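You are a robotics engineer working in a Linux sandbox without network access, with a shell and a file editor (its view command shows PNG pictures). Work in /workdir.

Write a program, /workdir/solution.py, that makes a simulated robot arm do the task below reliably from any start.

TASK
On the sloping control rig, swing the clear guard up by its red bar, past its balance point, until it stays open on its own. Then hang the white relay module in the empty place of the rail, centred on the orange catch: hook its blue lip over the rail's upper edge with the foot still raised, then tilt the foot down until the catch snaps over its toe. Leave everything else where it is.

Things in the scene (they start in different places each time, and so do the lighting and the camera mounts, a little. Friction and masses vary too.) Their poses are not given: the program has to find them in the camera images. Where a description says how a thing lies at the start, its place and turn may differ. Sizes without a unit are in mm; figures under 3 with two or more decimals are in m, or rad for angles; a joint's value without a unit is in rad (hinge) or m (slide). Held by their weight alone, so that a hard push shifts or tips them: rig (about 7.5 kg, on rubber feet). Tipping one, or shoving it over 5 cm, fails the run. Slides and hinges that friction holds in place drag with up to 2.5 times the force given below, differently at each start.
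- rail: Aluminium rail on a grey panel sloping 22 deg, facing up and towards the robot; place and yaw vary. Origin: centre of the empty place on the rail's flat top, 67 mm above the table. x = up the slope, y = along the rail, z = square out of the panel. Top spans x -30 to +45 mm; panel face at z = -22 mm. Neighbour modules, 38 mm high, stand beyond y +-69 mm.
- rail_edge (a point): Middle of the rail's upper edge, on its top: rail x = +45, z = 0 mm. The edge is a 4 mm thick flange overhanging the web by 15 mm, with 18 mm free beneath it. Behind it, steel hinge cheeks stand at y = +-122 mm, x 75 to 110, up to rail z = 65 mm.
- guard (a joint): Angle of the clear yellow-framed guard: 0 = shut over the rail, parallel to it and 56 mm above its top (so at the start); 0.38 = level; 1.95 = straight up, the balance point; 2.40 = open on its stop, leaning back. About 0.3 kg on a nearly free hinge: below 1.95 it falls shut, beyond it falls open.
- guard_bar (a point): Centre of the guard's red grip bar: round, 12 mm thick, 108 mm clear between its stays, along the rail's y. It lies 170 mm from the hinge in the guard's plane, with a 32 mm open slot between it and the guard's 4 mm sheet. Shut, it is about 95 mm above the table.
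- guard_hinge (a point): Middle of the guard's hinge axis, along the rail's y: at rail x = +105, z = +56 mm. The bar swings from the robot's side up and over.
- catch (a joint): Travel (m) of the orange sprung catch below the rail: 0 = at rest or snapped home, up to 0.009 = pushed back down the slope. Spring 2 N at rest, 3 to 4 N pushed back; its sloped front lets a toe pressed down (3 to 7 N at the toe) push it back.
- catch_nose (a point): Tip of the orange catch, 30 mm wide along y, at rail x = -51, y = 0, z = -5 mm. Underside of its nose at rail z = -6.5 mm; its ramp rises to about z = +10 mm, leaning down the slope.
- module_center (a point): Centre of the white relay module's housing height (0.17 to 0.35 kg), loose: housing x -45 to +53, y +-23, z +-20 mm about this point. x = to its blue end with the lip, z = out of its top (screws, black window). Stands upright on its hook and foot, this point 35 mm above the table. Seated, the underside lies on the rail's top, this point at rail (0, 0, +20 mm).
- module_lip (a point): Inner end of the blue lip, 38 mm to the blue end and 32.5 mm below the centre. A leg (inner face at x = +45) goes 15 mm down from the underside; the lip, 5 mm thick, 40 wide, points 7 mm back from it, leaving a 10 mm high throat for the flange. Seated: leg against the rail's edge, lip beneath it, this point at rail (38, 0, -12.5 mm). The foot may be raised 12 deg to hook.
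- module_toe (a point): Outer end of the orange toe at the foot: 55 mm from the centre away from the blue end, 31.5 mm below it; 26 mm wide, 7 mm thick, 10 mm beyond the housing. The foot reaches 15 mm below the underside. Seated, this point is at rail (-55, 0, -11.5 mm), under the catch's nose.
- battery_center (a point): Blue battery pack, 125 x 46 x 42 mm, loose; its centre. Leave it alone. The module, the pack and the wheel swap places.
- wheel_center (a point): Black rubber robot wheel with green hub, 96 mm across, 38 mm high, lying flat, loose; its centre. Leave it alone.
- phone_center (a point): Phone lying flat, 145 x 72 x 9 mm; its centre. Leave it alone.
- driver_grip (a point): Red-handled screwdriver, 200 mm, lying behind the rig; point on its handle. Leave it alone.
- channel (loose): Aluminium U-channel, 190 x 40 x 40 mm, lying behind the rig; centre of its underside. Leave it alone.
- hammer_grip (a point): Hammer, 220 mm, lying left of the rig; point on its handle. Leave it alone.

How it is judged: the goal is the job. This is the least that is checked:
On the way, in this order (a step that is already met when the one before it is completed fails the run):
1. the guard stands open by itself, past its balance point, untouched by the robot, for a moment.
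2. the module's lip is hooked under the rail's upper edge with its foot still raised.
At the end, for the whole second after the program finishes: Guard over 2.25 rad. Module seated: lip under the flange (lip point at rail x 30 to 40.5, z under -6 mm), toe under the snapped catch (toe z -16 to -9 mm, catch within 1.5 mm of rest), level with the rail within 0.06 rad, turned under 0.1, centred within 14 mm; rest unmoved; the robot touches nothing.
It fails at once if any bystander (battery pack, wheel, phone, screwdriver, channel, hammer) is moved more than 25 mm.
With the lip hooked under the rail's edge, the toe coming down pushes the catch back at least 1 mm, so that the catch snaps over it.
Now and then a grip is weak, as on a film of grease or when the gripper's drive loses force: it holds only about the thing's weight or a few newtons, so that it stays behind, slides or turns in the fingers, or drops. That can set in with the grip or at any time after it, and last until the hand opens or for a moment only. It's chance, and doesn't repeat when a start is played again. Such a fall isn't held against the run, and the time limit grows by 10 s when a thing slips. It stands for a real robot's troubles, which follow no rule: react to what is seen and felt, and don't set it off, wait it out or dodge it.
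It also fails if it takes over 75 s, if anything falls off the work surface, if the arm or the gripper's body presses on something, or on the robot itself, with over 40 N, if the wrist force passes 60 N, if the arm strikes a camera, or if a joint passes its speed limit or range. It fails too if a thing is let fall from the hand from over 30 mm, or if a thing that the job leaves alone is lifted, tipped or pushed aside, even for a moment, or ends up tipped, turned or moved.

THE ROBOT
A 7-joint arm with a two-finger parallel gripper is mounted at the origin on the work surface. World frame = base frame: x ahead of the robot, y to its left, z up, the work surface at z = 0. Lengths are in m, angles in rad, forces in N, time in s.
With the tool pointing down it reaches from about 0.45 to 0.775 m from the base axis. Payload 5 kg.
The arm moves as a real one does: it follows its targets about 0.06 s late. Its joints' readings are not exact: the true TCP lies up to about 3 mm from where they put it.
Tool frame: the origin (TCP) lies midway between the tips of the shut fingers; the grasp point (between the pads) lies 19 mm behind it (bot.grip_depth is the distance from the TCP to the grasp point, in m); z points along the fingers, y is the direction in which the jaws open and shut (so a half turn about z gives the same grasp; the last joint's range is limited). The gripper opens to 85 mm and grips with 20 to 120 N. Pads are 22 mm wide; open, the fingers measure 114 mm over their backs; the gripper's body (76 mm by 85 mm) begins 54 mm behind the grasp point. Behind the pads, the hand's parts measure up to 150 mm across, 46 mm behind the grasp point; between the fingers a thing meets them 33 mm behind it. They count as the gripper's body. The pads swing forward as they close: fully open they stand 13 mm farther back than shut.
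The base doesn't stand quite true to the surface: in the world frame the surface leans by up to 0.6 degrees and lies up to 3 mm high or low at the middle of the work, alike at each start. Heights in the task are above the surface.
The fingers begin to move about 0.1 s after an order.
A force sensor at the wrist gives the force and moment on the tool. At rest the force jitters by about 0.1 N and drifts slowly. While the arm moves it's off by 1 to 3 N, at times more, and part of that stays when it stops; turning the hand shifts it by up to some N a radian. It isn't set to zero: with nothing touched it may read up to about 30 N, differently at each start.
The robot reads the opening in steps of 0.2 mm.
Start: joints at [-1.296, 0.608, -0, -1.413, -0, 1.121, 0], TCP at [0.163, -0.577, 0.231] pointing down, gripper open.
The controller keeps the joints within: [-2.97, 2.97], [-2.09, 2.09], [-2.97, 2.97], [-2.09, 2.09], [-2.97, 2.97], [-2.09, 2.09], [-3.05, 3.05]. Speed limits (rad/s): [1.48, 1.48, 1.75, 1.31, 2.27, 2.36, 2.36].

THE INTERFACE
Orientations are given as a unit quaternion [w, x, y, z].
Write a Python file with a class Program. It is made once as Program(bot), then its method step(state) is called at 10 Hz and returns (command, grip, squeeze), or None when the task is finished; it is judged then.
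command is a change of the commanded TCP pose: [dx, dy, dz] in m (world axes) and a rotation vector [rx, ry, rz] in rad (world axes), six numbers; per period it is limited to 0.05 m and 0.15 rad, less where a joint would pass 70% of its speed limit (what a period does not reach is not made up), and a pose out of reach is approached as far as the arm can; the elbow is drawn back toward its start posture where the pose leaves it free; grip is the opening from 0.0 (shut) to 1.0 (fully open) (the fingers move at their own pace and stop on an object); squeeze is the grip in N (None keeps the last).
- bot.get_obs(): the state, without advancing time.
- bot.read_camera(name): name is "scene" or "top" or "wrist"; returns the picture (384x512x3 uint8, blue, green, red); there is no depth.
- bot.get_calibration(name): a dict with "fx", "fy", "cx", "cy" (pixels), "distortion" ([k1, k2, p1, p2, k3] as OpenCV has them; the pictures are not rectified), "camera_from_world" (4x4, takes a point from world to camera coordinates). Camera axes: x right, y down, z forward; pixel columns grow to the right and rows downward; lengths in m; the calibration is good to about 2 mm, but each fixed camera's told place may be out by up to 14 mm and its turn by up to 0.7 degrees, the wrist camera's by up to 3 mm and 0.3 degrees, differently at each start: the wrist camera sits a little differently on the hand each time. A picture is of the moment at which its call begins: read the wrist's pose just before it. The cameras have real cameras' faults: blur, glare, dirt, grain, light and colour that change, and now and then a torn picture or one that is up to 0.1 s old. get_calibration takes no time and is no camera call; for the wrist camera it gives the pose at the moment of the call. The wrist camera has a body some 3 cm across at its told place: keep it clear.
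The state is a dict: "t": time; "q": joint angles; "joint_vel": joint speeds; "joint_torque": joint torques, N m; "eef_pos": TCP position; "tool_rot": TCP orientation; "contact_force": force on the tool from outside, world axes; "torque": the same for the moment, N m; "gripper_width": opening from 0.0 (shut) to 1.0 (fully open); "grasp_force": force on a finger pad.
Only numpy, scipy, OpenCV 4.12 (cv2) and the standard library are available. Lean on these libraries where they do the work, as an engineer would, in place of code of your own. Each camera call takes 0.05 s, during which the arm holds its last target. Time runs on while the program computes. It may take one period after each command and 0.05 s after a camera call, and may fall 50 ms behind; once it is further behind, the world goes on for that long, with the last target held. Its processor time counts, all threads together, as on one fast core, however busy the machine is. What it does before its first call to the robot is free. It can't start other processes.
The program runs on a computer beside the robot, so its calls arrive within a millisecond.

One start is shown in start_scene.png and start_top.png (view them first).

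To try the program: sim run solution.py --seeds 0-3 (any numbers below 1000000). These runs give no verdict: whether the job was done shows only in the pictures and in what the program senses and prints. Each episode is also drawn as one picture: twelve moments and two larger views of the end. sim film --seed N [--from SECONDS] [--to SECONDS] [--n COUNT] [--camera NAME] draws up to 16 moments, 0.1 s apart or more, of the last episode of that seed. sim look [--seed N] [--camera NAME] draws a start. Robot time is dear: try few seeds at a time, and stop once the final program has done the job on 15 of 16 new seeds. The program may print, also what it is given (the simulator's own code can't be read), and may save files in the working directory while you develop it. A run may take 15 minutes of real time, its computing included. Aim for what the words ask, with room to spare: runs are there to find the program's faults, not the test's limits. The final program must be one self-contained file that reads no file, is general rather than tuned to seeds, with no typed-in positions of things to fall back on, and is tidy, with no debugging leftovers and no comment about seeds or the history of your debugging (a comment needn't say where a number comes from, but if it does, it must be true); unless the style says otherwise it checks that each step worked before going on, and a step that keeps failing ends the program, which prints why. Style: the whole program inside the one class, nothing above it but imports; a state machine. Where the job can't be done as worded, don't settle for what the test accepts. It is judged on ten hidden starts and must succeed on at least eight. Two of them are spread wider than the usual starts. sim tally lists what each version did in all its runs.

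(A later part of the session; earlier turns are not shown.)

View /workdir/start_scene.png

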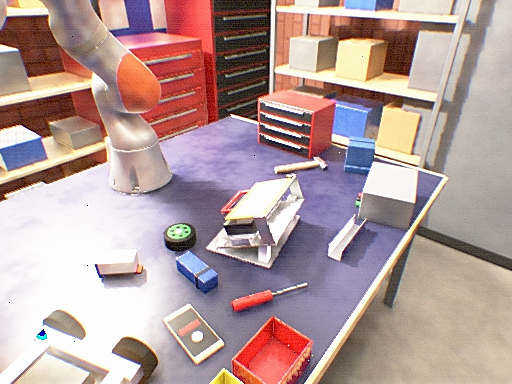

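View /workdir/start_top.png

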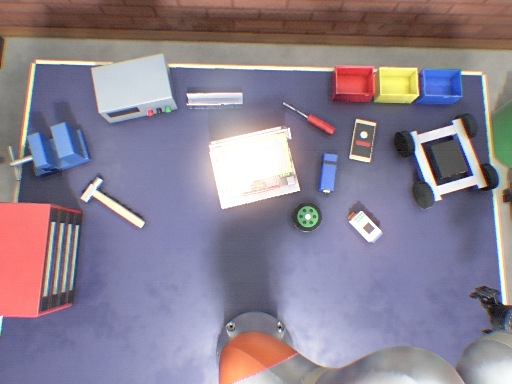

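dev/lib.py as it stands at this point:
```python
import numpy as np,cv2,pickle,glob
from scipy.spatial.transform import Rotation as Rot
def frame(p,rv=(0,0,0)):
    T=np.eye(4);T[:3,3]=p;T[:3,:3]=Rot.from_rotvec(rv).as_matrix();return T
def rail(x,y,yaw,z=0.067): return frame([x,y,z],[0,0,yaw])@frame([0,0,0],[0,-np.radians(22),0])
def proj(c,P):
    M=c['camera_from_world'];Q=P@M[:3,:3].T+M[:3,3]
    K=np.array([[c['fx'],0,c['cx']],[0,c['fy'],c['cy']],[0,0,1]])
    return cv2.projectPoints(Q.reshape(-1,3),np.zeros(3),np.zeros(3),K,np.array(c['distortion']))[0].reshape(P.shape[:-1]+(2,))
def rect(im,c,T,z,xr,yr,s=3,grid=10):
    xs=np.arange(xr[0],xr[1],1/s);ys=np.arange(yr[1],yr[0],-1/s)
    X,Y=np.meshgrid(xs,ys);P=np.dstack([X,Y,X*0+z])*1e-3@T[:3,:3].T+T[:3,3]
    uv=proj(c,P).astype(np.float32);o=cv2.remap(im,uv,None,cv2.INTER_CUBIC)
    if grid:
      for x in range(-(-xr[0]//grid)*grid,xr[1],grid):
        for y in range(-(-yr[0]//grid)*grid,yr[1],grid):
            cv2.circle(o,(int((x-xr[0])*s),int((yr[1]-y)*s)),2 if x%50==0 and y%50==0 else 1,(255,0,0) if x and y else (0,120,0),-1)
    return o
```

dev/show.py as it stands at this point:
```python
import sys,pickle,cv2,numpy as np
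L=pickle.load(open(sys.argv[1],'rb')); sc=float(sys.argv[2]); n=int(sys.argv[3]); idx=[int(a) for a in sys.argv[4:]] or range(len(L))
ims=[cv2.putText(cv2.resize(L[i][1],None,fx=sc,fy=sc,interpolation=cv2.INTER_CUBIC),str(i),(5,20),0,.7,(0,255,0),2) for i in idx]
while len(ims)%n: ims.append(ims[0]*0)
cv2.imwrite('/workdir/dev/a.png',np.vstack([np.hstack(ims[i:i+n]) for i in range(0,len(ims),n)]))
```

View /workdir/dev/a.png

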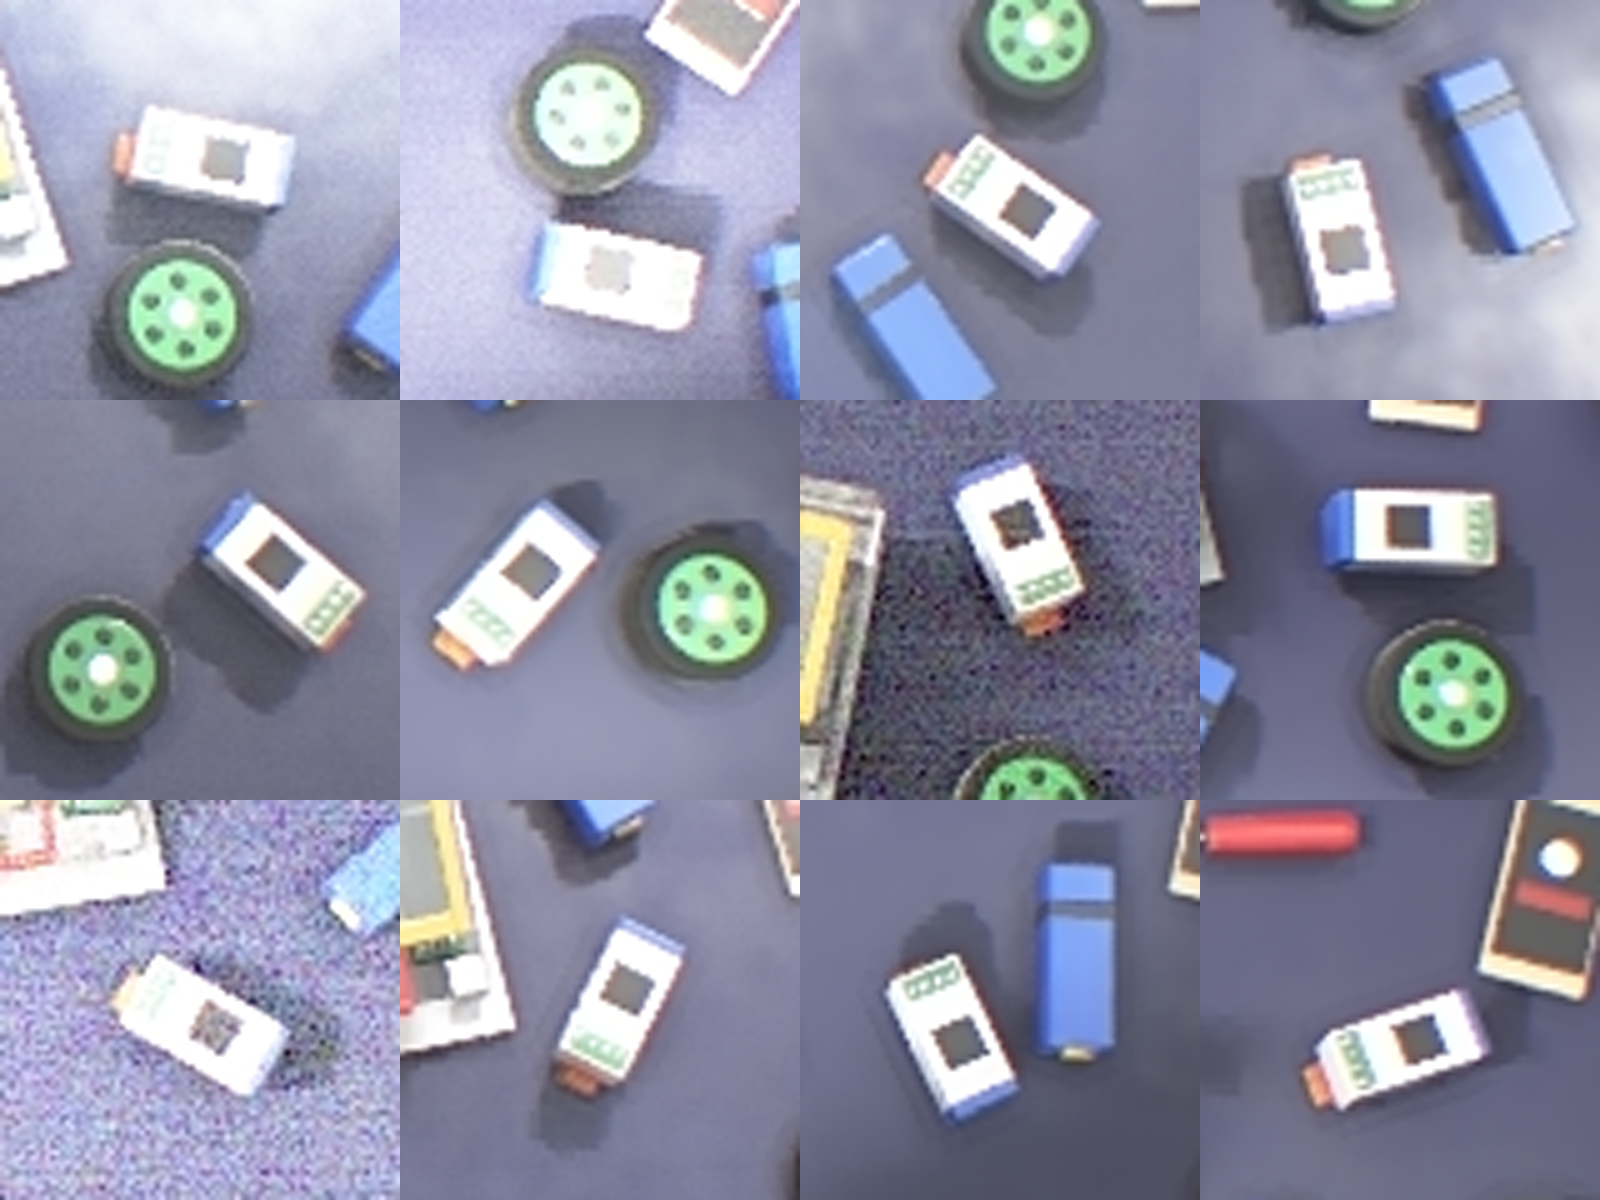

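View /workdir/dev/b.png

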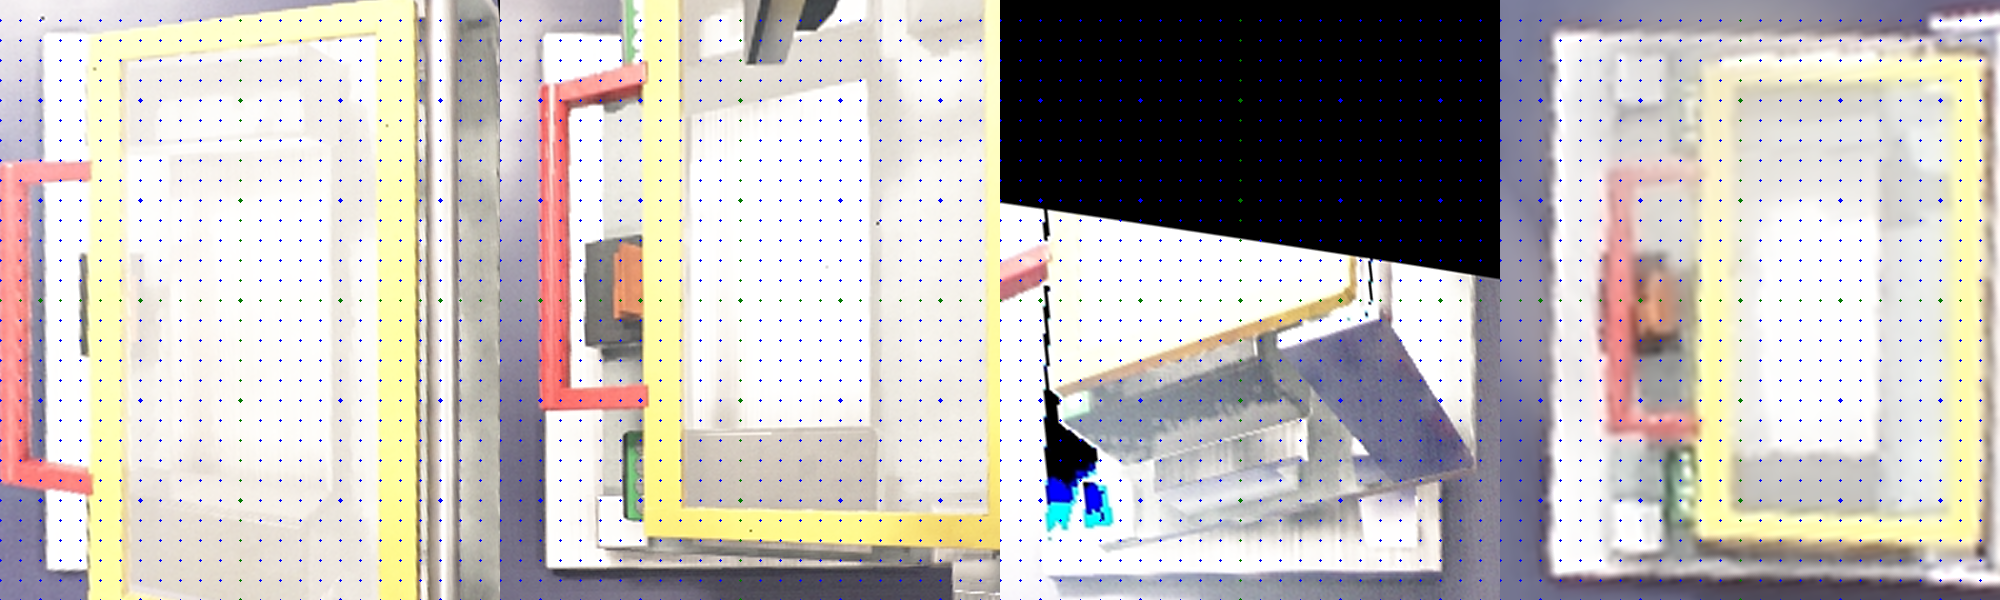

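```bash
cd /workdir/dev; cat > vis.py <<'E'
import cv2
import numpy as np
from scipy.ndimage import gaussian_filter1d
from scipy.optimize import least_squares
from scipy.spatial.transform import Rotation

class V:
    SLOPE = np.radians(22)
    RAIL_HEIGHT = 0.067
    LIGHT, DARK = (0, .5, .5), (0, -.5, -.5)
    RED, YELLOW, GREEN = (0, -1, 1), (-1, 1, 0), (-.5, 1, -.5)
    def __init__(self):
        self.build_models()
    @staticmethod
    def frame(pos=(0, 0, 0), turn=(0, 0, 0)):
        pose = np.eye(4)
        pose[:3, :3] = Rotation.from_rotvec(turn).as_matrix()
        pose[:3, 3] = pos
        return pose

    @staticmethod
    def apply(pose, points):
        return np.asarray(points) @ pose[:3, :3].T + pose[:3, 3]

    @staticmethod
    def outline(corners, z, colour, spacing, radius=0, half_height=0):
        """Edge samples along a polyline (mm) that has the given colour on its left."""
        rows = []
        for a, b in zip(np.array(corners[:-1], float), np.array(corners[1:], float)):
            length = np.linalg.norm(b - a)
            count = max(1, round(length / spacing))
            for share in (np.arange(count) + 1) / (count + 1):
                rows.append([*(a + share * (b - a)) / 1000, z / 1000, *(b - a) / length, 0,
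                             0, 0, 1, *colour, radius / 1000, half_height / 1000])
        return np.array(rows)

    def box(self, x0, x1, half_width, *args):
        return self.outline([(x0, -half_width), (x1, -half_width), (x1, half_width),
                             (x0, half_width), (x0, -half_width)], *args)

    def placed(self, model, pose):
        turn = pose[:3, :3].T
        return np.hstack([self.apply(pose, model[:, :3]), model[:, 3:6] @ turn,
                          model[:, 6:9] @ turn, model[:, 9:]])

    def build_models(self):
        line = self.outline
        self.guard_model = np.vstack([
            line([(-65, 60), (-65, -60)], 56, self.RED, 8, 6),
            line([(-65, -52), (-65, 52)], 56, self.RED, 8, 6),
            *[line([(-58, y - 4), (-28, y - 4)], 56, self.RED, 8, 0, 4) for y in (-58, 58)],
            *[line([(-28, y + 4), (-58, y + 4)], 56, self.RED, 8, 0, 4) for y in (-58, 58)],
            self.box(-27, 97, 108, 57, self.YELLOW, 20, 0, 1.5),
            self.box(85, -13, 98, 57, self.YELLOW, 20, 0, 1.5)])
        self.rig_model = np.vstack([
            self.placed(self.guard_model[::2], self.frame(turn=(0, -self.SLOPE, 0))),
            line([(70, 135), (-99, 135), (-99, -135), (70, -135)], -57, self.LIGHT, 18)])
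        self.module_model = np.vstack([
            self.box(-45, 45, 23, 20, self.LIGHT, 9),
            self.box(-5, 25, 15, 20.5, self.DARK, 5),
            self.box(-42, -27, 20, 20.5, self.GREEN, 9)])

    def project(self, calib, points):
        local = self.apply(calib["camera_from_world"], points)
        depth = np.maximum(local[..., 2], 1e-3)
        x, y = (np.clip(local[..., i] / depth, -1.05, 1.05) for i in (0, 1))
        k1, k2, p1, p2, k3 = calib["distortion"]
        r2 = x * x + y * y
        gain = 1 + r2 * (k1 + r2 * (k2 + r2 * k3)) + 2 * (p1 * y + p2 * x)
        return np.stack([calib["fx"] * (x * gain + p2 * r2) + calib["cx"],
                         calib["fy"] * (y * gain + p1 * r2) + calib["cy"]], -1)

    def search(self, view, model, centre, span, yaws, cell, allowed=None):
        """Best (score, pose) of a level model within centre +- span, over the given yaws."""
        image, calib = view
        image = cv2.GaussianBlur(image, (0, 0), 0.8)
        pad = int(np.linalg.norm(model[:, :2], axis=1).max() / cell) + 5
        nx, ny = (int(s / cell) for s in span)
        grid = np.dstack([*np.mgrid[-nx - pad:nx + pad + 1, -ny - pad:ny + pad + 1] * cell])
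        grid = np.dstack([grid, 0 * grid[..., 0]]) + centre
        keys = [(round(row[2] / 0.008) * 0.008, *row[9:12]) for row in model]
        planes = {z: cv2.remap(image, self.project(calib, grid + (0, 0, z)).astype(np.float32),
                               None, cv2.INTER_LINEAR, borderMode=cv2.BORDER_REPLICATE)
                  for z in {key[0] for key in keys}}
        layers = {key: planes[key[0]] @ np.float32(key[1:]) / (20 + 30 * abs(sum(key[1:]))) for key in set(keys)}
        layers = {k: v.astype(np.float32) for k, v in layers.items()}
        outward = np.cross(model[:, 3:6], model[:, 6:9])
        sides = model[:, :3] + outward * (model[:, 12:13] + np.reshape([-1.3, 1.3], (2, 1, 1)) * cell)
        best = (-1, None)
        for yaw in yaws:
            cells = np.rint(self.apply(self.frame(turn=(0, 0, yaw)), sides)[..., :2] / cell).astype(int) + pad
            total = np.zeros((2 * nx + 1, 2 * ny + 1), np.float32)
            for key, (i, j), (k, m) in zip(keys, *cells):
                layer = layers[key]
                step = layer[i:i + 2 * nx + 1, j:j + 2 * ny + 1] - layer[k:k + 2 * nx + 1, m:m + 2 * ny + 1]
                total += step.clip(-1, 1, out=step)
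            _, score, _, (j, i) = cv2.minMaxLoc(total)
            if score / len(model) > best[0]:
                best = (score / len(model), self.frame(grid[i + pad, j + pad], (0, 0, yaw)))
        return best

    def match_edges(self, view, model, pose, reach):
        """Model edge points, their image normals and where the picture shows them along those."""
        image, calib = view
        world = self.placed(model, pose)
        points, along, up = world[:, :3], world[:, 3:6], world[:, 6:9]
        outward = np.cross(along, np.linalg.inv(calib["camera_from_world"])[:3, 3] - points)
        outward /= np.linalg.norm(outward, axis=1, keepdims=True)
        outward *= np.sign(np.sum(outward * np.cross(along, up), 1, keepdims=True))
        points = (points + outward * world[:, 12:13]
                  + up * world[:, 13:14] * np.sign(np.sum(outward * up, 1, keepdims=True)))
        pixels = self.project(calib, points)
        tangent = self.project(calib, points + 1e-3 * along) - pixels
        tangent /= np.linalg.norm(tangent, axis=1, keepdims=True) + 1e-9
        normal = tangent[:, ::-1] * (1, -1)
        normal *= np.sign(np.sum(normal * (self.project(calib, points + 1e-3 * outward) - pixels), 1, keepdims=True))
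        steps = np.arange(-reach - 2, reach + 2.1, 0.25)
        probes = pixels[:, None] + steps[:, None] * normal[:, None]
        strip = np.mean([cv2.remap(image, (probes + k * tangent[:, None]).astype(np.float32), None,
                                   cv2.INTER_LINEAR, borderMode=cv2.BORDER_REPLICATE) for k in range(-3, 4)], 0)
        drop = -4 * gaussian_filter1d(np.einsum("nsc,nc->ns", strip, world[:, 9:12]), 3.5, order=1, mode="nearest")
        peaks = (drop[:, 1:-1] >= drop[:, :-2]) & (drop[:, 1:-1] > drop[:, 2:]) & (abs(steps[1:-1]) <= reach)
        merit = drop[:, 1:-1] * peaks * np.exp(-0.5 * (steps[1:-1] / reach) ** 2)
        inside = np.all((pixels > 4) & (pixels < np.subtract(image.shape[1::-1], 5)), 1)
        found = inside & (merit.max(1) > 2.5)
        seen_at = np.sum(pixels * normal, 1) + steps[1:-1][merit.argmax(1)]
        return self.apply(np.linalg.inv(pose), points[found]), normal[found], seen_at[found]

    def fit(self, views, model, prior, sigma, reaches=(8, 4, 2.5)):
        """Refine a pose on picture edges; gives (share of the model's edges that agree, pose)."""
        def pose_of(x):
            return prior @ self.frame(*np.split(x * sigma, 2))

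        def residuals(x):
            pose = pose_of(x)
            return np.concatenate([np.sum(self.project(view[1], self.apply(pose, points)) * normal, 1) - seen_at
                                   for view, (points, normal, seen_at) in zip(views, matches)] + [x])

        x = np.zeros(6)
        for reach in reaches:
            matches = [self.match_edges(view, model, pose_of(x), reach) for view in views]
            x = least_squares(residuals, x, loss="soft_l1", f_scale=reach / 4, max_nfev=12, ftol=1e-3).x
        self.res=residuals(x)[:-6]
        return np.sum(abs(residuals(x)[:-6]) < 1.5) / (len(model) * len(views)), pose_of(x)
E
cat >> lib.py <<'E'
def draw(v,view,model,T,sc=2,o=None,col=(0,160,0)):
    if o is None: o=cv2.resize(np.uint8(view[0]),None,fx=sc,fy=sc,interpolation=cv2.INTER_CUBIC)
    for p in v.project(view[1],v.apply(T,model[:,:3])): cv2.circle(o,tuple(int(round(a)) for a in (p+.5)*sc-.5),2 if sc>1.4 else 1,col,-1)
    return o
def desc(T): return str(np.r_[T[:3,3]*1e3,Rot.from_matrix(T[:3,:3]).as_euler('ZYX',degrees=True)].round(1).tolist())
def sheet(ims,n,f='a.png'):
    ims=list(ims)
    while len(ims)%n: ims.append(ims[0]*0)
    cv2.imwrite('/workdir/dev/'+f,np.vstack([np.hstack(ims[i:i+n]) for i in range(0,len(ims),n)]))
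E
cat > t2.py <<'E'
from lib import *
from vis import V
import time
cv2.setNumThreads(1)
v=V();L=pickle.load(open(glob.glob('d1/*.pkl')[0],'rb'))
c=L[0][2];ims=[]
for s in range(48):
    view=(np.float32(cv2.imread(f'look/top_{s}.png')),c)
    t=time.process_time()
    a,T=v.search(view,v.rig_model,(0.58,0,0.067),(0.22,0.45),np.radians(np.arange(-48,49,4)),0.005)
    t1=time.process_time()
    b,M=v.search(view,v.module_model,(0.5,0,0.035),(0.3,0.65),np.radians(np.arange(0,360,7.5)),0.0035)
    print(s,round(a,2),desc(T),round(b,2),desc(M),round(t1-t,2),round(time.process_time()-t1,2))
    ims.append(draw(v,view,v.module_model[-12:],M,1,draw(v,view,v.rig_model,T,1),(0,0,255))[80:290,150:450])
sheet(ims,6)
for i in range(5,10):
    view=(np.float32(L[i][1]),L[i][2])
    a,T=v.search(view,v.rig_model,(0.6,0.01,0.067),(0.06,0.06),np.radians(np.arange(-16,10,2)),0.003)
    t=time.process_time()
    q,T2=v.fit([view],v.guard_model,T@frame((0,0,0),(0,-v.SLOPE,0)),np.array([.01,.01,.005,.005,.005,.05]))
    print(i,round(a,2),desc(T),round(q,2),desc(T2),v.res.std(),time.process_time()-t)
for i in range(2,5):
    view=(np.float32(L[i][1]),L[i][2])
    a,T=v.search(view,v.module_model,(0.56,-0.3,0.035),(0.06,0.06),np.radians(np.arange(0,360,5)),0.002)
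    q,T2=v.fit([view],v.module_model,T,np.array([.01,.01,.005,.005,.005,.1]))
    print(i,round(a,2),desc(T),round(q,2),desc(T2),v.res.std())
E
python3 t2.py
```

View /workdir/dev/a.png

```text
0 0.98 [590.0, 20.0, 67.0, -8.0, 0.0, 0.0] 0.97 [577.0, -311.5, 35.0, 90.0, 0.0, 0.0] 0.06 0.14
1 0.72 [560.0, 170.0, 67.0, 28.0, 0.0, 0.0] 0.83 [458.0, -84.0, 35.0, -150.0, 0.0, 0.0] 0.05 0.13
2 0.98 [555.0, 50.0, 67.0, -12.0, 0.0, 0.0] 0.95 [619.0, -189.0, 35.0, 30.0, 0.0, 0.0] 0.05 0.13
3 0.97 [575.0, 80.0, 67.0, 8.0, 0.0, 0.0] 0.98 [440.5, -395.5, 35.0, 142.5, 0.0, 0.0] 0.05 0.13
4 0.84 [570.0, 155.0, 67.0, 0.0, 0.0, 0.0] 0.97 [447.5, -238.0, 35.0, 127.5, 0.0, 0.0] 0.05 0.14
5 0.91 [525.0, 105.0, 67.0, 4.0, 0.0, 0.0] 0.88 [482.5, -210.0, 35.0, -52.5, 0.0, 0.0] 0.05 0.13
6 0.68 [550.0, 95.0, 67.0, 4.0, 0.0, 0.0] 0.98 [559.5, -273.0, 35.0, 127.5, 0.0, 0.0] 0.05 0.13
7 0.98 [475.0, 225.0, 67.0, -4.0, 0.0, 0.0] 0.94 [433.5, -444.5, 35.0, -30.0, 0.0, 0.0] 0.05 0.12
8 0.97 [555.0, 215.0, 67.0, 20.0, 0.0, 0.0] 0.97 [556.0, -339.5, 35.0, -67.5, 0.0, 0.0] 0.05 0.13
9 0.9 [615.0, 80.0, 67.0, 12.0, 0.0, 0.0] 0.78 [447.5, -91.0, 35.0, -120.0, 0.0, 0.0] 0.05 0.13
10 0.94 [535.0, 5.0, 67.0, -8.0, 0.0, 0.0] 0.9 [514.0, -322.0, 35.0, -120.0, 0.0, 0.0] 0.05 0.13
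11 0.17 [520.0, 325.0, 67.0, -48.0, 0.0, 0.0] 0.44 [671.5, -339.5, 35.0, 172.5, 0.0, 0.0] 0.05 0.12
12 0.99 [485.0, 220.0, 67.0, 0.0, 0.0, 0.0] 0.95 [482.5, -136.5, 35.0, -127.5, 0.0, 0.0] 0.05 0.12
13 0.98 [610.0, 180.0, 67.0, 4.0, 0.0, 0.0] 0.97 [496.5, -220.5, 35.0, 172.5, 0.0, 0.0] 0.05 0.13
14 0.99 [535.0, 55.0, 67.0, 20.0, 0.0, 0.0] 0.72 [552.5, -196.0, 35.0, -105.0, 0.0, 0.0] 0.05 0.13
15 1.0 [515.0, 70.0, 67.0, -4.0, 0.0, 0.0] 0.64 [538.5, -259.0, 35.0, -135.0, 0.0, 0.0] 0.05 0.14
16 0.99 [495.0, 190.0, 67.0, 0.0, 0.0, 0.0] 0.91 [465.0, -175.0, 35.0, 135.0, 0.0, 0.0] 0.05 0.13
17 0.98 [595.0, 25.0, 67.0, 8.0, 0.0, 0.0] 0.91 [545.5, -385.0, 35.0, -75.0, 0.0, 0.0] 0.05 0.13
18 0.4 [540.0, 165.0, 67.0, -4.0, 0.0, 0.0] 0.92 [573.5, -367.5, 35.0, 142.5, 0.0, 0.0] 0.05 0.12
19 0.97 [485.0, 150.0, 67.0, 16.0, 0.0, 0.0] 0.91 [416.0, -196.0, 35.0, -165.0, 0.0, 0.0] 0.05 0.13
20 0.9 [600.0, 145.0, 67.0, 12.0, 0.0, 0.0] 0.96 [598.0, -290.5, 35.0, 75.0, 0.0, 0.0] 0.05 0.13
21 0.99 [580.0, 55.0, 67.0, -4.0, 0.0, 0.0] 0.93 [528.0, -353.5, 35.0, -7.5, 0.0, 0.0] 0.05 0.13
22 0.97 [625.0, -65.0, 67.0, 12.0, 0.0, 0.0] 0.98 [587.5, -343.0, 35.0, 90.0, 0.0, 0.0] 0.05 0.13
23 0.96 [600.0, 15.0, 67.0, -12.0, 0.0, 0.0] 0.93 [423.0, -448.0, 35.0, 30.0, 0.0, 0.0] 0.04 0.12
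24 0.96 [510.0, 140.0, 67.0, 12.0, 0.0, 0.0] 0.98 [479.0, -231.0, 35.0, 112.5, 0.0, 0.0] 0.05 0.13
25 0.97 [605.0, 95.0, 67.0, 8.0, 0.0, 0.0] 0.86 [654.0, -178.5, 35.0, -142.5, 0.0, 0.0] 0.05 0.12
26 0.67 [500.0, 70.0, 67.0, 12.0, 0.0, 0.0] 0.94 [500.0, -294.0, 35.0, 67.5, 0.0, 0.0] 0.05 0.13
27 0.97 [595.0, 10.0, 67.0, 4.0, 0.0, 0.0] 0.94 [552.5, -252.0, 35.0, -172.5, 0.0, 0.0] 0.05 0.13
28 0.96 [515.0, 240.0, 67.0, -4.0, 0.0, 0.0] 0.94 [444.0, -269.5, 35.0, 52.5, 0.0, 0.0] 0.05 0.14
29 0.97 [575.0, 30.0, 67.0, 4.0, 0.0, 0.0] 0.8 [510.5, -476.0, 35.0, 15.0, 0.0, 0.0] 0.05 0.13
30 0.98 [490.0, 145.0, 67.0, 12.0, 0.0, 0.0] 0.9 [412.5, -238.0, 35.0, -120.0, 0.0, 0.0] 0.05 0.13
31 0.91 [595.0, -45.0, 67.0, 4.0, 0.0, 0.0] 0.88 [458.0, -346.5, 35.0, 15.0, 0.0, 0.0] 0.05 0.13
32 0.92 [485.0, 200.0, 67.0, -4.0, 0.0, 0.0] 0.93 [570.0, -322.0, 35.0, 90.0, 0.0, 0.0] 0.05 0.14
33 0.81 [640.0, 160.0, 67.0, 0.0, 0.0, 0.0] 0.97 [447.5, -336.0, 35.0, 82.5, 0.0, 0.0] 0.05 0.13
34 0.97 [490.0, 110.0, 67.0, 4.0, 0.0, 0.0] 0.94 [528.0, -217.0, 35.0, 15.0, 0.0, 0.0] 0.05 0.12
35 0.74 [600.0, 170.0, 67.0, 20.0, 0.0, 0.0] 0.88 [468.5, -241.5, 35.0, -112.5, 0.0, 0.0] 0.05 0.12
36 0.98 [545.0, 205.0, 67.0, 16.0, 0.0, 0.0] 0.96 [587.5, -385.0, 35.0, 75.0, 0.0, 0.0] 0.05 0.13
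37 0.99 [525.0, 10.0, 67.0, 16.0, 0.0, 0.0] 0.85 [545.5, -301.0, 35.0, -7.5, 0.0, 0.0] 0.05 0.13
38 0.98 [575.0, 45.0, 67.0, 12.0, 0.0, 0.0] 0.94 [395.0, -276.5, 35.0, -90.0, 0.0, 0.0] 0.05 0.13
39 0.99 [560.0, 165.0, 67.0, 0.0, 0.0, 0.0] 0.46 [633.0, -563.5, 35.0, -22.5, 0.0, 0.0] 0.05 0.13
40 1.0 [525.0, 55.0, 67.0, 0.0, 0.0, 0.0] 0.89 [633.0, -290.5, 35.0, -75.0, 0.0, 0.0] 0.04 0.13
41 0.95 [610.0, 115.0, 67.0, 20.0, 0.0, 0.0] 0.92 [521.0, -238.0, 35.0, -127.5, 0.0, 0.0] 0.05 0.13
42 0.98 [565.0, 30.0, 67.0, 12.0, 0.0, 0.0] 0.97 [510.5, -185.5, 35.0, -22.5, 0.0, 0.0] 0.04 0.12
43 0.99 [605.0, -55.0, 67.0, 20.0, 0.0, 0.0] 0.85 [458.0, -304.5, 35.0, -37.5, 0.0, 0.0] 0.04 0.13
44 0.94 [485.0, 175.0, 67.0, 20.0, 0.0, 0.0] 0.85 [528.0, -374.5, 35.0, -82.5, 0.0, 0.0] 0.05 0.13
45 0.6 [640.0, 105.0, 67.0, 16.0, 0.0, 0.0] 0.6 [514.0, -252.0, 35.0, 82.5, 0.0, 0.0] 0.05 0.14
46 0.96 [585.0, 105.0, 67.0, 12.0, 0.0, 0.0] 0.94 [542.0, -150.5, 35.0, -150.0, 0.0, 0.0] 0.05 0.14
47 0.97 [615.0, 130.0, 67.0, -4.0, 0.0, 0.0] 0.96 [461.5, -238.0, 35.0, -7.5, 0.0, 0.0] 0.05 0.14
5 0.82 [588.0, 25.0, 67.0, -6.0, 0.0, 0.0] 0.99 [587.0, 23.4, 63.2, -6.1, -22.2, -0.0] 0.4842752830232154 0.015632153000000315
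6 0.52 [585.0, 22.0, 67.0, -10.0, 0.0, 0.0] 0.66 [586.3, 22.9, 62.8, -5.5, -22.3, -1.6] 0.5091639791109771 0.014425215000001046
7 0.78 [588.0, 25.0, 67.0, -6.0, 0.0, 0.0] 0.94 [586.8, 24.7, 62.9, -6.0, -21.9, -0.5] 0.5332392327106743 0.014561435000000955
8 0.68 [585.0, 25.0, 67.0, -6.0, 0.0, 0.0] 0.76 [586.4, 25.1, 63.5, -6.0, -22.3, -0.4] 0.5319077327198594 0.015042094000000006
9 0.66 [585.0, 25.0, 67.0, -6.0, 0.0, 0.0] 0.8 [586.9, 25.5, 63.5, -5.8, -22.2, -0.3] 0.6910586132103319 0.013352675000000147
2 0.84 [576.0, -308.0, 35.0, 90.0, 0.0, 0.0] 1.0 [575.7, -306.9, 30.1, 87.8, 0.1, 0.0] 0.3827132270379408
3 0.9 [576.0, -308.0, 35.0, 90.0, 0.0, 0.0] 1.0 [574.9, -310.2, 29.7, 87.7, -0.0, 0.1] 0.37771894693622327
4 0.9 [576.0, -308.0, 35.0, 90.0, 0.0, 0.0] 0.98 [576.0, -309.8, 29.6, 87.9, -0.0, 0.0] 0.3600413690936093
```

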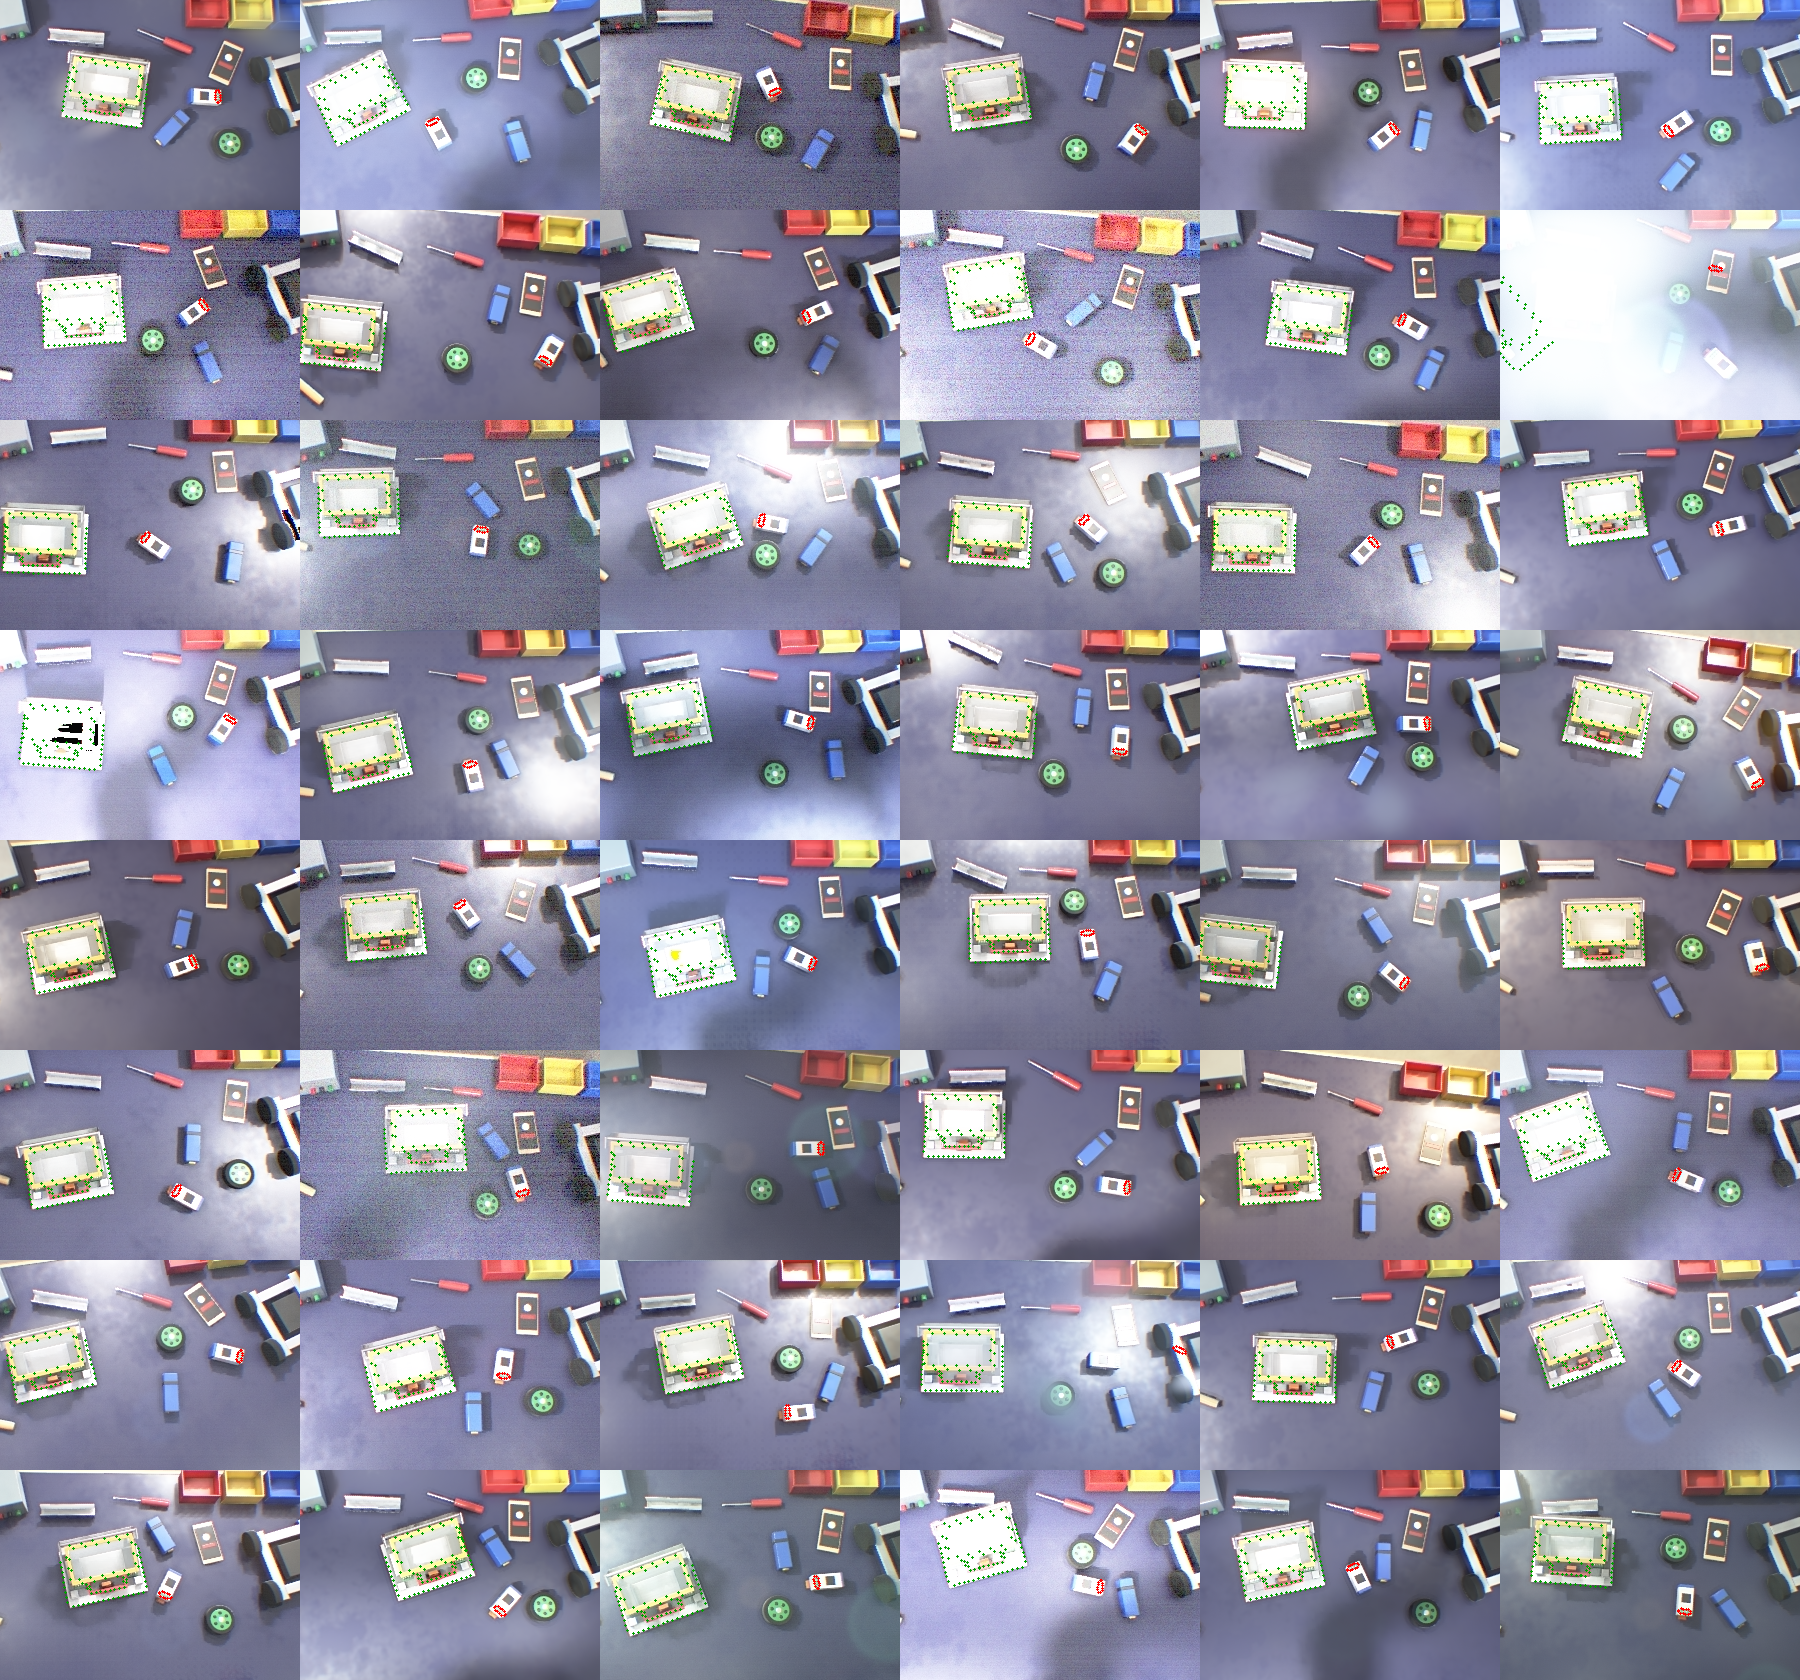

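```bash
cd /workdir/dev; mkdir -p logs; python3 - <<'E'
src=open('vis.py').read().replace('class V:','class Base:').replace('''    def __init__(self):
        self.build_models()
''','')
src+='''
    DOWN = np.diag([1., -1, -1, 1])
    def __init__(self, bot):
        self.bot=bot; self.build_models(); self.grip=1.; self.squeeze=20; self.task=self.run(); self.target=None
    def step(self, obs):
        self.obs=obs
        if self.target is None: self.target=self.hand()
        goal=next(self.task,None)
        if goal is None: return None
        c=np.r_[goal[:3,3]-self.target[:3,3],Rotation.from_matrix(goal[:3,:3]@self.target[:3,:3].T).as_rotvec()]
        self.target=goal
        return c,self.grip,self.squeeze
    def hand(self):
        return self.frame(self.obs["eef_pos"], Rotation.from_quat(self.obs["tool_rot"], scalar_first=True).as_rotvec())
    def view(self,name="wrist"):
        c=self.bot.get_calibration(name); return np.float32(self.bot.read_camera(name)),c
    def wait(self,n):
        for _ in range(n): yield self.target
    @staticmethod
    def wrap(a): return (a+np.pi)%(2*np.pi)-np.pi
    def coords(self,pose,twist=0):
        x,y,z=pose[:3,3]; az=np.arctan2(y,x)
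        roll,pitch,yaw=Rotation.from_matrix((pose@self.DOWN)[:3,:3]).as_euler("XYZ")
        return np.array([np.hypot(x,y),az,z,roll,pitch,az-twist+self.wrap(yaw-az+twist)])
    def move(self,goal,speed=0.2,settle=2,limit=25):
        a,b=self.coords(self.target,self.obs["q"][6]),self.coords(goal)
        n=int(max(np.linalg.norm((b-a)[:3]*(1,a[0],1))/speed,np.linalg.norm((b-a)[3:])/0.9)*10)+2
        f0=self.obs["contact_force"]
        for u in np.arange(1,n+1)/n:
            r,az,z,*e=a+(b-a)*u*u*(3-2*u)
            yield self.frame((r*np.cos(az),r*np.sin(az),z),Rotation.from_euler("XYZ",e).as_rotvec())@self.DOWN
            if np.linalg.norm(self.obs["contact_force"]-f0)>limit: print('HIT'); yield None
        yield from self.wait(settle)
        print(round(self.obs['t'],1),self.obs['q'].round(2),'err',desc(np.linalg.inv(goal)@self.hand()))
    def run(self):
        F=self.frame; D=self.DOWN; inv=np.linalg.inv
        self.view(); top=self.view("top")
        s,rig=self.search(top,self.rig_model,(0.58,0,0.067),(0.22,0.45),np.radians(np.arange(-48,49,4)),0.005)
        s,mod=self.search(top,self.module_model,(0.5,0,0.035),(0.3,0.65),np.radians(np.arange(0,360,7.5)),0.0035)
        yield from self.move(rig@F((-.04,.04,.16),(0,0,-np.pi/2))@D)
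        v=self.view(); yaw=np.arctan2(rig[1,0],rig[0,0])
        s,rig=self.search(v,self.rig_model,rig[:3,3],(.05,.05),yaw+np.radians(np.arange(-8,9,2)),0.003)
        q,rail=self.fit([v],self.guard_model,rig@F(turn=(0,-self.SLOPE,0)),np.array([.01,.01,.005,.002,.002,.05]))
        print('rail',s,q,desc(rail)); self.rail=rail
        rig=rail@F(turn=(0,self.SLOPE,0))
        def bar(a,back=0,side=0):
            p=rail@F((.105,0,.056),(0,a,0))@F((-.17,0,0),(0,self.SLOPE-a-np.radians(8+6*a),0))
            return p@F((side,0,back-0.017),(0,0,-np.pi/2))@D
        self.grip=0.33
        yield from self.move(bar(0,.04)); self.view()
        yield from self.move(bar(0),.05,limit=8); self.view()
        self.mark('close bar'); f0=self.obs['contact_force']; self.grip=0; self.squeeze=25; side=0
        u=np.linspace(0,1,45)
        for a in np.r_[np.zeros(7),2.35*u*u*(3-2*u),[2.35]*3]:
            f=-(self.obs['contact_force']-f0)@self.target[:3,1]
            side+=np.clip((f-np.clip(f,-3,3))*3e-5,-.001,.001)
            yield bar(a,0,side)
            if np.linalg.norm(self.obs["contact_force"]-f0)>40: print('HIT'); yield None
        print('side',side); self.view()
        self.grip=.36; yield from self.wait(5); self.mark('')
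        yield from self.move(bar(2.35,.05),.1)
        self.grip=1
        yield from self.move(rig@F((-.06,0,.2))@D); self.view()
        yield from self.move(rig@F((-.1,0,.1))@D); self.view()
        yield from self.move(rig@F((-.06,0,.16))@D,settle=0)
        yield from self.move(mod@F((-.02,0,.18))@D); v=self.view(); yaw=np.arctan2(mod[1,0],mod[0,0])
        s,mod=self.search(v,self.module_model,mod[:3,3],(.05,.05),np.radians(np.arange(0,360,5)),0.002)
        sg=np.array([.01,.01,.005,.005,.005,.1])
        q,mod=self.fit([v],self.module_model,mod,sg); print('mod',s,q,desc(mod))
        yield from self.move(mod@F((-.05,0,.06))@D); v=self.view()
        q,mod=self.fit([v],self.module_model,mod,sg); print('mod',s,q,desc(mod))
        self.grip=.68
        yield from self.move(mod@F((0,0,.035))@D); v=self.view()
        q,m2=self.fit([v],self.module_model,mod,sg); print('mod',s,q,desc(m2))
        self.mark('descend')
        yield from self.move(mod@F((0,0,-.016))@D,.06,limit=8); v=self.view()
        q,m2=self.fit([v],self.module_model,mod,sg); print('mod',s,q,desc(m2))
        self.grip=0; self.squeeze=90; yield from self.wait(6)
        sh=np.array([.005,.005,.005,.01,.1,.02])
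        q,m2=self.fit([self.view()],self.module_model,m2,sh,(12,6,2.5)); held=inv(self.hand())@m2; print('held',q,desc(held))
        yield from self.move(mod@F((0,0,.15))@D); self.mark('')
        def hang(x,z,a): return rail@F((x,0,z),(0,a,0))@F((-.045,0,.02))@inv(held)
        A=np.radians(11)
        yield from self.move(hang(.03,.1,A))
        q,m2=self.fit([self.view()],self.module_model,self.hand()@held,sh); held=inv(self.hand())@m2; print('held',q,desc(held))
        x,z=.06,.005
        yield from self.move(hang(x,.03,A),settle=0)
        yield from self.move(hang(x,z,A),.05,limit=8,settle=3); self.view()
        self.mark('touch'); f0=self.obs['contact_force']; f=lambda:(self.obs['contact_force']-f0)@rail[:3,:3]
        while f()[2]<4 and z>-.012: z-=.0006; yield hang(x,z,A)
        yield from self.wait(2); print('touch z',z); self.view()
        z+=.002; self.mark('pull')
        yield hang(x,z,A); yield from self.wait(2)
        while f()[0]<4 and x>.038: x-=.0007; z+=.0007*np.tan(A); yield hang(x,z,A)
        yield from self.wait(2); print('touch x',x,z); self.view()
        self.mark('tilt')
        for a in np.linspace(A,-0.02,30):
            x+=np.clip((f()[0]-4)*2e-5,-.0004,.0004); z+=np.clip((f()[2]-12)*1.2e-5,-.0004,.0004)
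            yield hang(x,z,a); self.note=(round(x*1e3,2),round(z*1e3,2),round(np.degrees(a),1))
        yield from self.wait(2)
        q,m2=self.fit([self.view()],self.module_model,self.hand()@held,sh); print('held',q,desc(inv(self.hand())@m2),desc(inv(rail)@m2))
        self.grip=.8; yield from self.wait(5); self.mark('')
        yield from self.move(self.target@F((0,0,-.06)),.1); self.view()
        yield from self.move(rig@F((-.1,0,.08))@D); v=self.view()
        q,m2=self.fit([v],self.module_model,m2,sh); print('seat',q,desc(inv(rail)@m2))
        yield from self.move(rig@F((-.1,.04,.08),(0,0,-np.pi/2))@D); v=self.view()
        q,m2=self.fit([v],self.module_model,m2,sh); print('seat',q,desc(inv(rail)@m2))
'''
open('proto_base.py','w').write(src)
E
cat > wrap_tail.py <<'E'

import os, pickle, time
def desc(T): return str(np.r_[T[:3,3]*1e3,Rotation.from_matrix(T[:3,:3]).as_euler('ZYX',degrees=True)].round(1).tolist())
class Spy:
    def __init__(s,bot,log): s.bot=bot; s.log=log; s.grip_depth=bot.grip_depth; s.get_obs=bot.get_obs; s.get_calibration=bot.get_calibration
    def read_camera(s,n):
        c=s.bot.get_calibration(n); o=s.bot.get_obs(); im=s.bot.read_camera(n); s.log.append((n,im,c,o,getattr(s.owner,'state',''))); return im
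class Program(Base):
    def __init__(s,bot):
        s.pics=[]; s.trace=[]; s.label=''; s.note=''; spy=Spy(bot,s.pics); spy.owner=s; super().__init__(spy)
    def mark(s,l): s.label=l
    def step(s,obs):
        try: out=super().step(obs)
        except Exception:
            import traceback; print(traceback.format_exc()); out=None
        s.trace.append((obs,s.label,s.note,s.target))
        if out is None or len(s.trace)%100==0:
            f='/workdir/dev/logs/%d'%os.getpid()
            pickle.dump(s.pics,open(f+'.pkl','wb')); pickle.dump((s.trace,getattr(s,'rail',None)),open(f+'.tr','wb'))
            if out is None: print('log',f)
        return out
E
cat proto_base.py wrap_tail.py > proto.py; cd ..; sim run dev/proto.py --seeds 13
```

```text
seed 13: ran (46.4 s, 0.15 s of it while the program computed)
  peaks (forces smoothed over 0.04 s; joint_speed as a share of its limit): {'wrist_N': 42.47, 'joint_speed': 0.6}
  printed:
    5.7 [ 0.37  0.66  0.04 -1.33 -0.03  1.15  1.98] err [-0.0, 0.0, 0.0, 0.0, 0.0, -0.0]
    rail 0.6816320309693786 0.7870370370370371 [597.6, 188.1, 62.7, 0.9, -22.0, 0.4]
    6.8 [ 0.38  0.6  -0.01 -1.81 -0.07  0.6   1.98] err [0.0, 0.0, 0.0, 0.0, -0.0, -0.0]
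    8.0 [ 0.38  0.68 -0.02 -1.8  -0.06  0.53  1.97] err [0.0, 0.0, 0.0, 0.0, -0.0, -0.0]
    side -0.002489360477686451
    14.9 [ 0.32  0.64 -0.05 -1.13 -0.07  1.    1.87] err [0.0, -0.0, -0.0, 0.0, -0.0, 0.0]
    17.1 [ 0.18  0.51  0.22 -1.49 -0.11  1.15  0.4 ] err [-0.0, 0.0, 0.0, 0.0, -0.0, -0.0]
    18.0 [ 0.24  0.56  0.15 -1.7  -0.1   0.88  0.41] err [-0.0, -0.0, 0.0, -0.0, -0.0, -0.0]
    18.6 [ 0.24  0.55  0.13 -1.54 -0.07  1.05  0.37] err [-1.6, -0.1, 2.7, 0.0, 0.0, 0.0]
    22.6 [-0.1   0.54 -0.38 -1.61  0.23  1.03  2.73] err [0.0, 0.0, 0.0, -0.0, 0.0, -0.0]
    mod 0.9802939675071023 1.0 [475.4, -205.4, 29.4, 170.6, -0.0, -0.0]
    23.6 [-0.22  0.75 -0.23 -1.61  0.22  0.8   2.76] err [0.0, -0.0, 0.1, 0.0, 0.0, -0.0]
    mod 0.9802939675071023 1.0 [475.4, -205.6, 29.7, 170.6, 0.0, -0.0]
    24.2 [-0.27  0.71 -0.18 -1.78  0.19  0.67  2.75] err [0.0, 0.0, 0.0, 0.0, 0.0, -0.0]
    mod 0.9802939675071023 1.0 [475.8, -205.6, 30.3, 170.6, -0.1, -0.0]
    25.5 [-0.33  0.81 -0.11 -1.77  0.14  0.57  2.78] err [0.0, 0.0, 0.0, -0.0, 0.0, -0.0]
    mod 0.9802939675071023 0.4696969696969697 [476.3, -205.8, 30.5, 170.4, 0.0, 0.0]
    held 0.4696969696969697 [-1.0, 2.2, -16.5, -0.0, -0.0, -179.7]
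    27.4 [-0.33  0.51 -0.11 -1.73  0.07  0.9   2.84] err [0.0, 0.0, 0.0, 0.0, 0.0, -0.0]
    31.4 [ 0.1   0.58  0.35 -1.74 -0.4   0.71  0.65] err [-0.1, 0.0, 0.1, -0.0, -0.0, -0.0]
    held 0.4393939393939394 [-1.8, 2.2, -16.3, -0.1, -1.2, -179.7]
    31.9 [ 0.16  0.73  0.25 -1.61 -0.39  0.65  0.61] err [-2.3, 0.1, -2.7, 0.0, -0.1, -0.0]
    32.9 [ 0.22  0.78  0.16 -1.58 -0.31  0.6   0.55] err [-0.1, 0.0, 0.1, 0.0, -0.0, -0.0]
    touch z -0.003999999999999998
    touch x 0.045300000000000014 0.0008573905443244637
    held 0.42424242424242425 [-1.3, 2.0, -16.6, -0.3, -0.9, -179.5] [0.2, 0.3, 17.2, 0.2, -1.6, 0.2]
    42.0 [ 0.56  0.62 -0.22 -1.86 -0.12  0.27  0.51] err [0.0, -0.0, -0.0, 0.0, 0.0, 0.0]
    42.9 [ 0.36  0.59 -0.01 -1.72  0.01  0.84  0.33] err [0.0, 0.0, -0.0, 0.0, 0.0, -0.0]
    seat 0.8939393939393939 [2.8, 0.9, 16.3, 0.1, -0.1, 0.3]
    45.0 [ 0.61  0.63 -0.26 -1.67  0.2   0.87  1.82] err [-0.0, 0.0, 0.0, -0.0, -0.0, -0.0]
    seat 0.9090909090909091 [0.2, 3.3, 14.6, 0.5, 0.9, 0.2]
    log /workdir/dev/logs/6580
seed 13 drawn, picture: /workdir/pics/film_3_13.png
1 run
```

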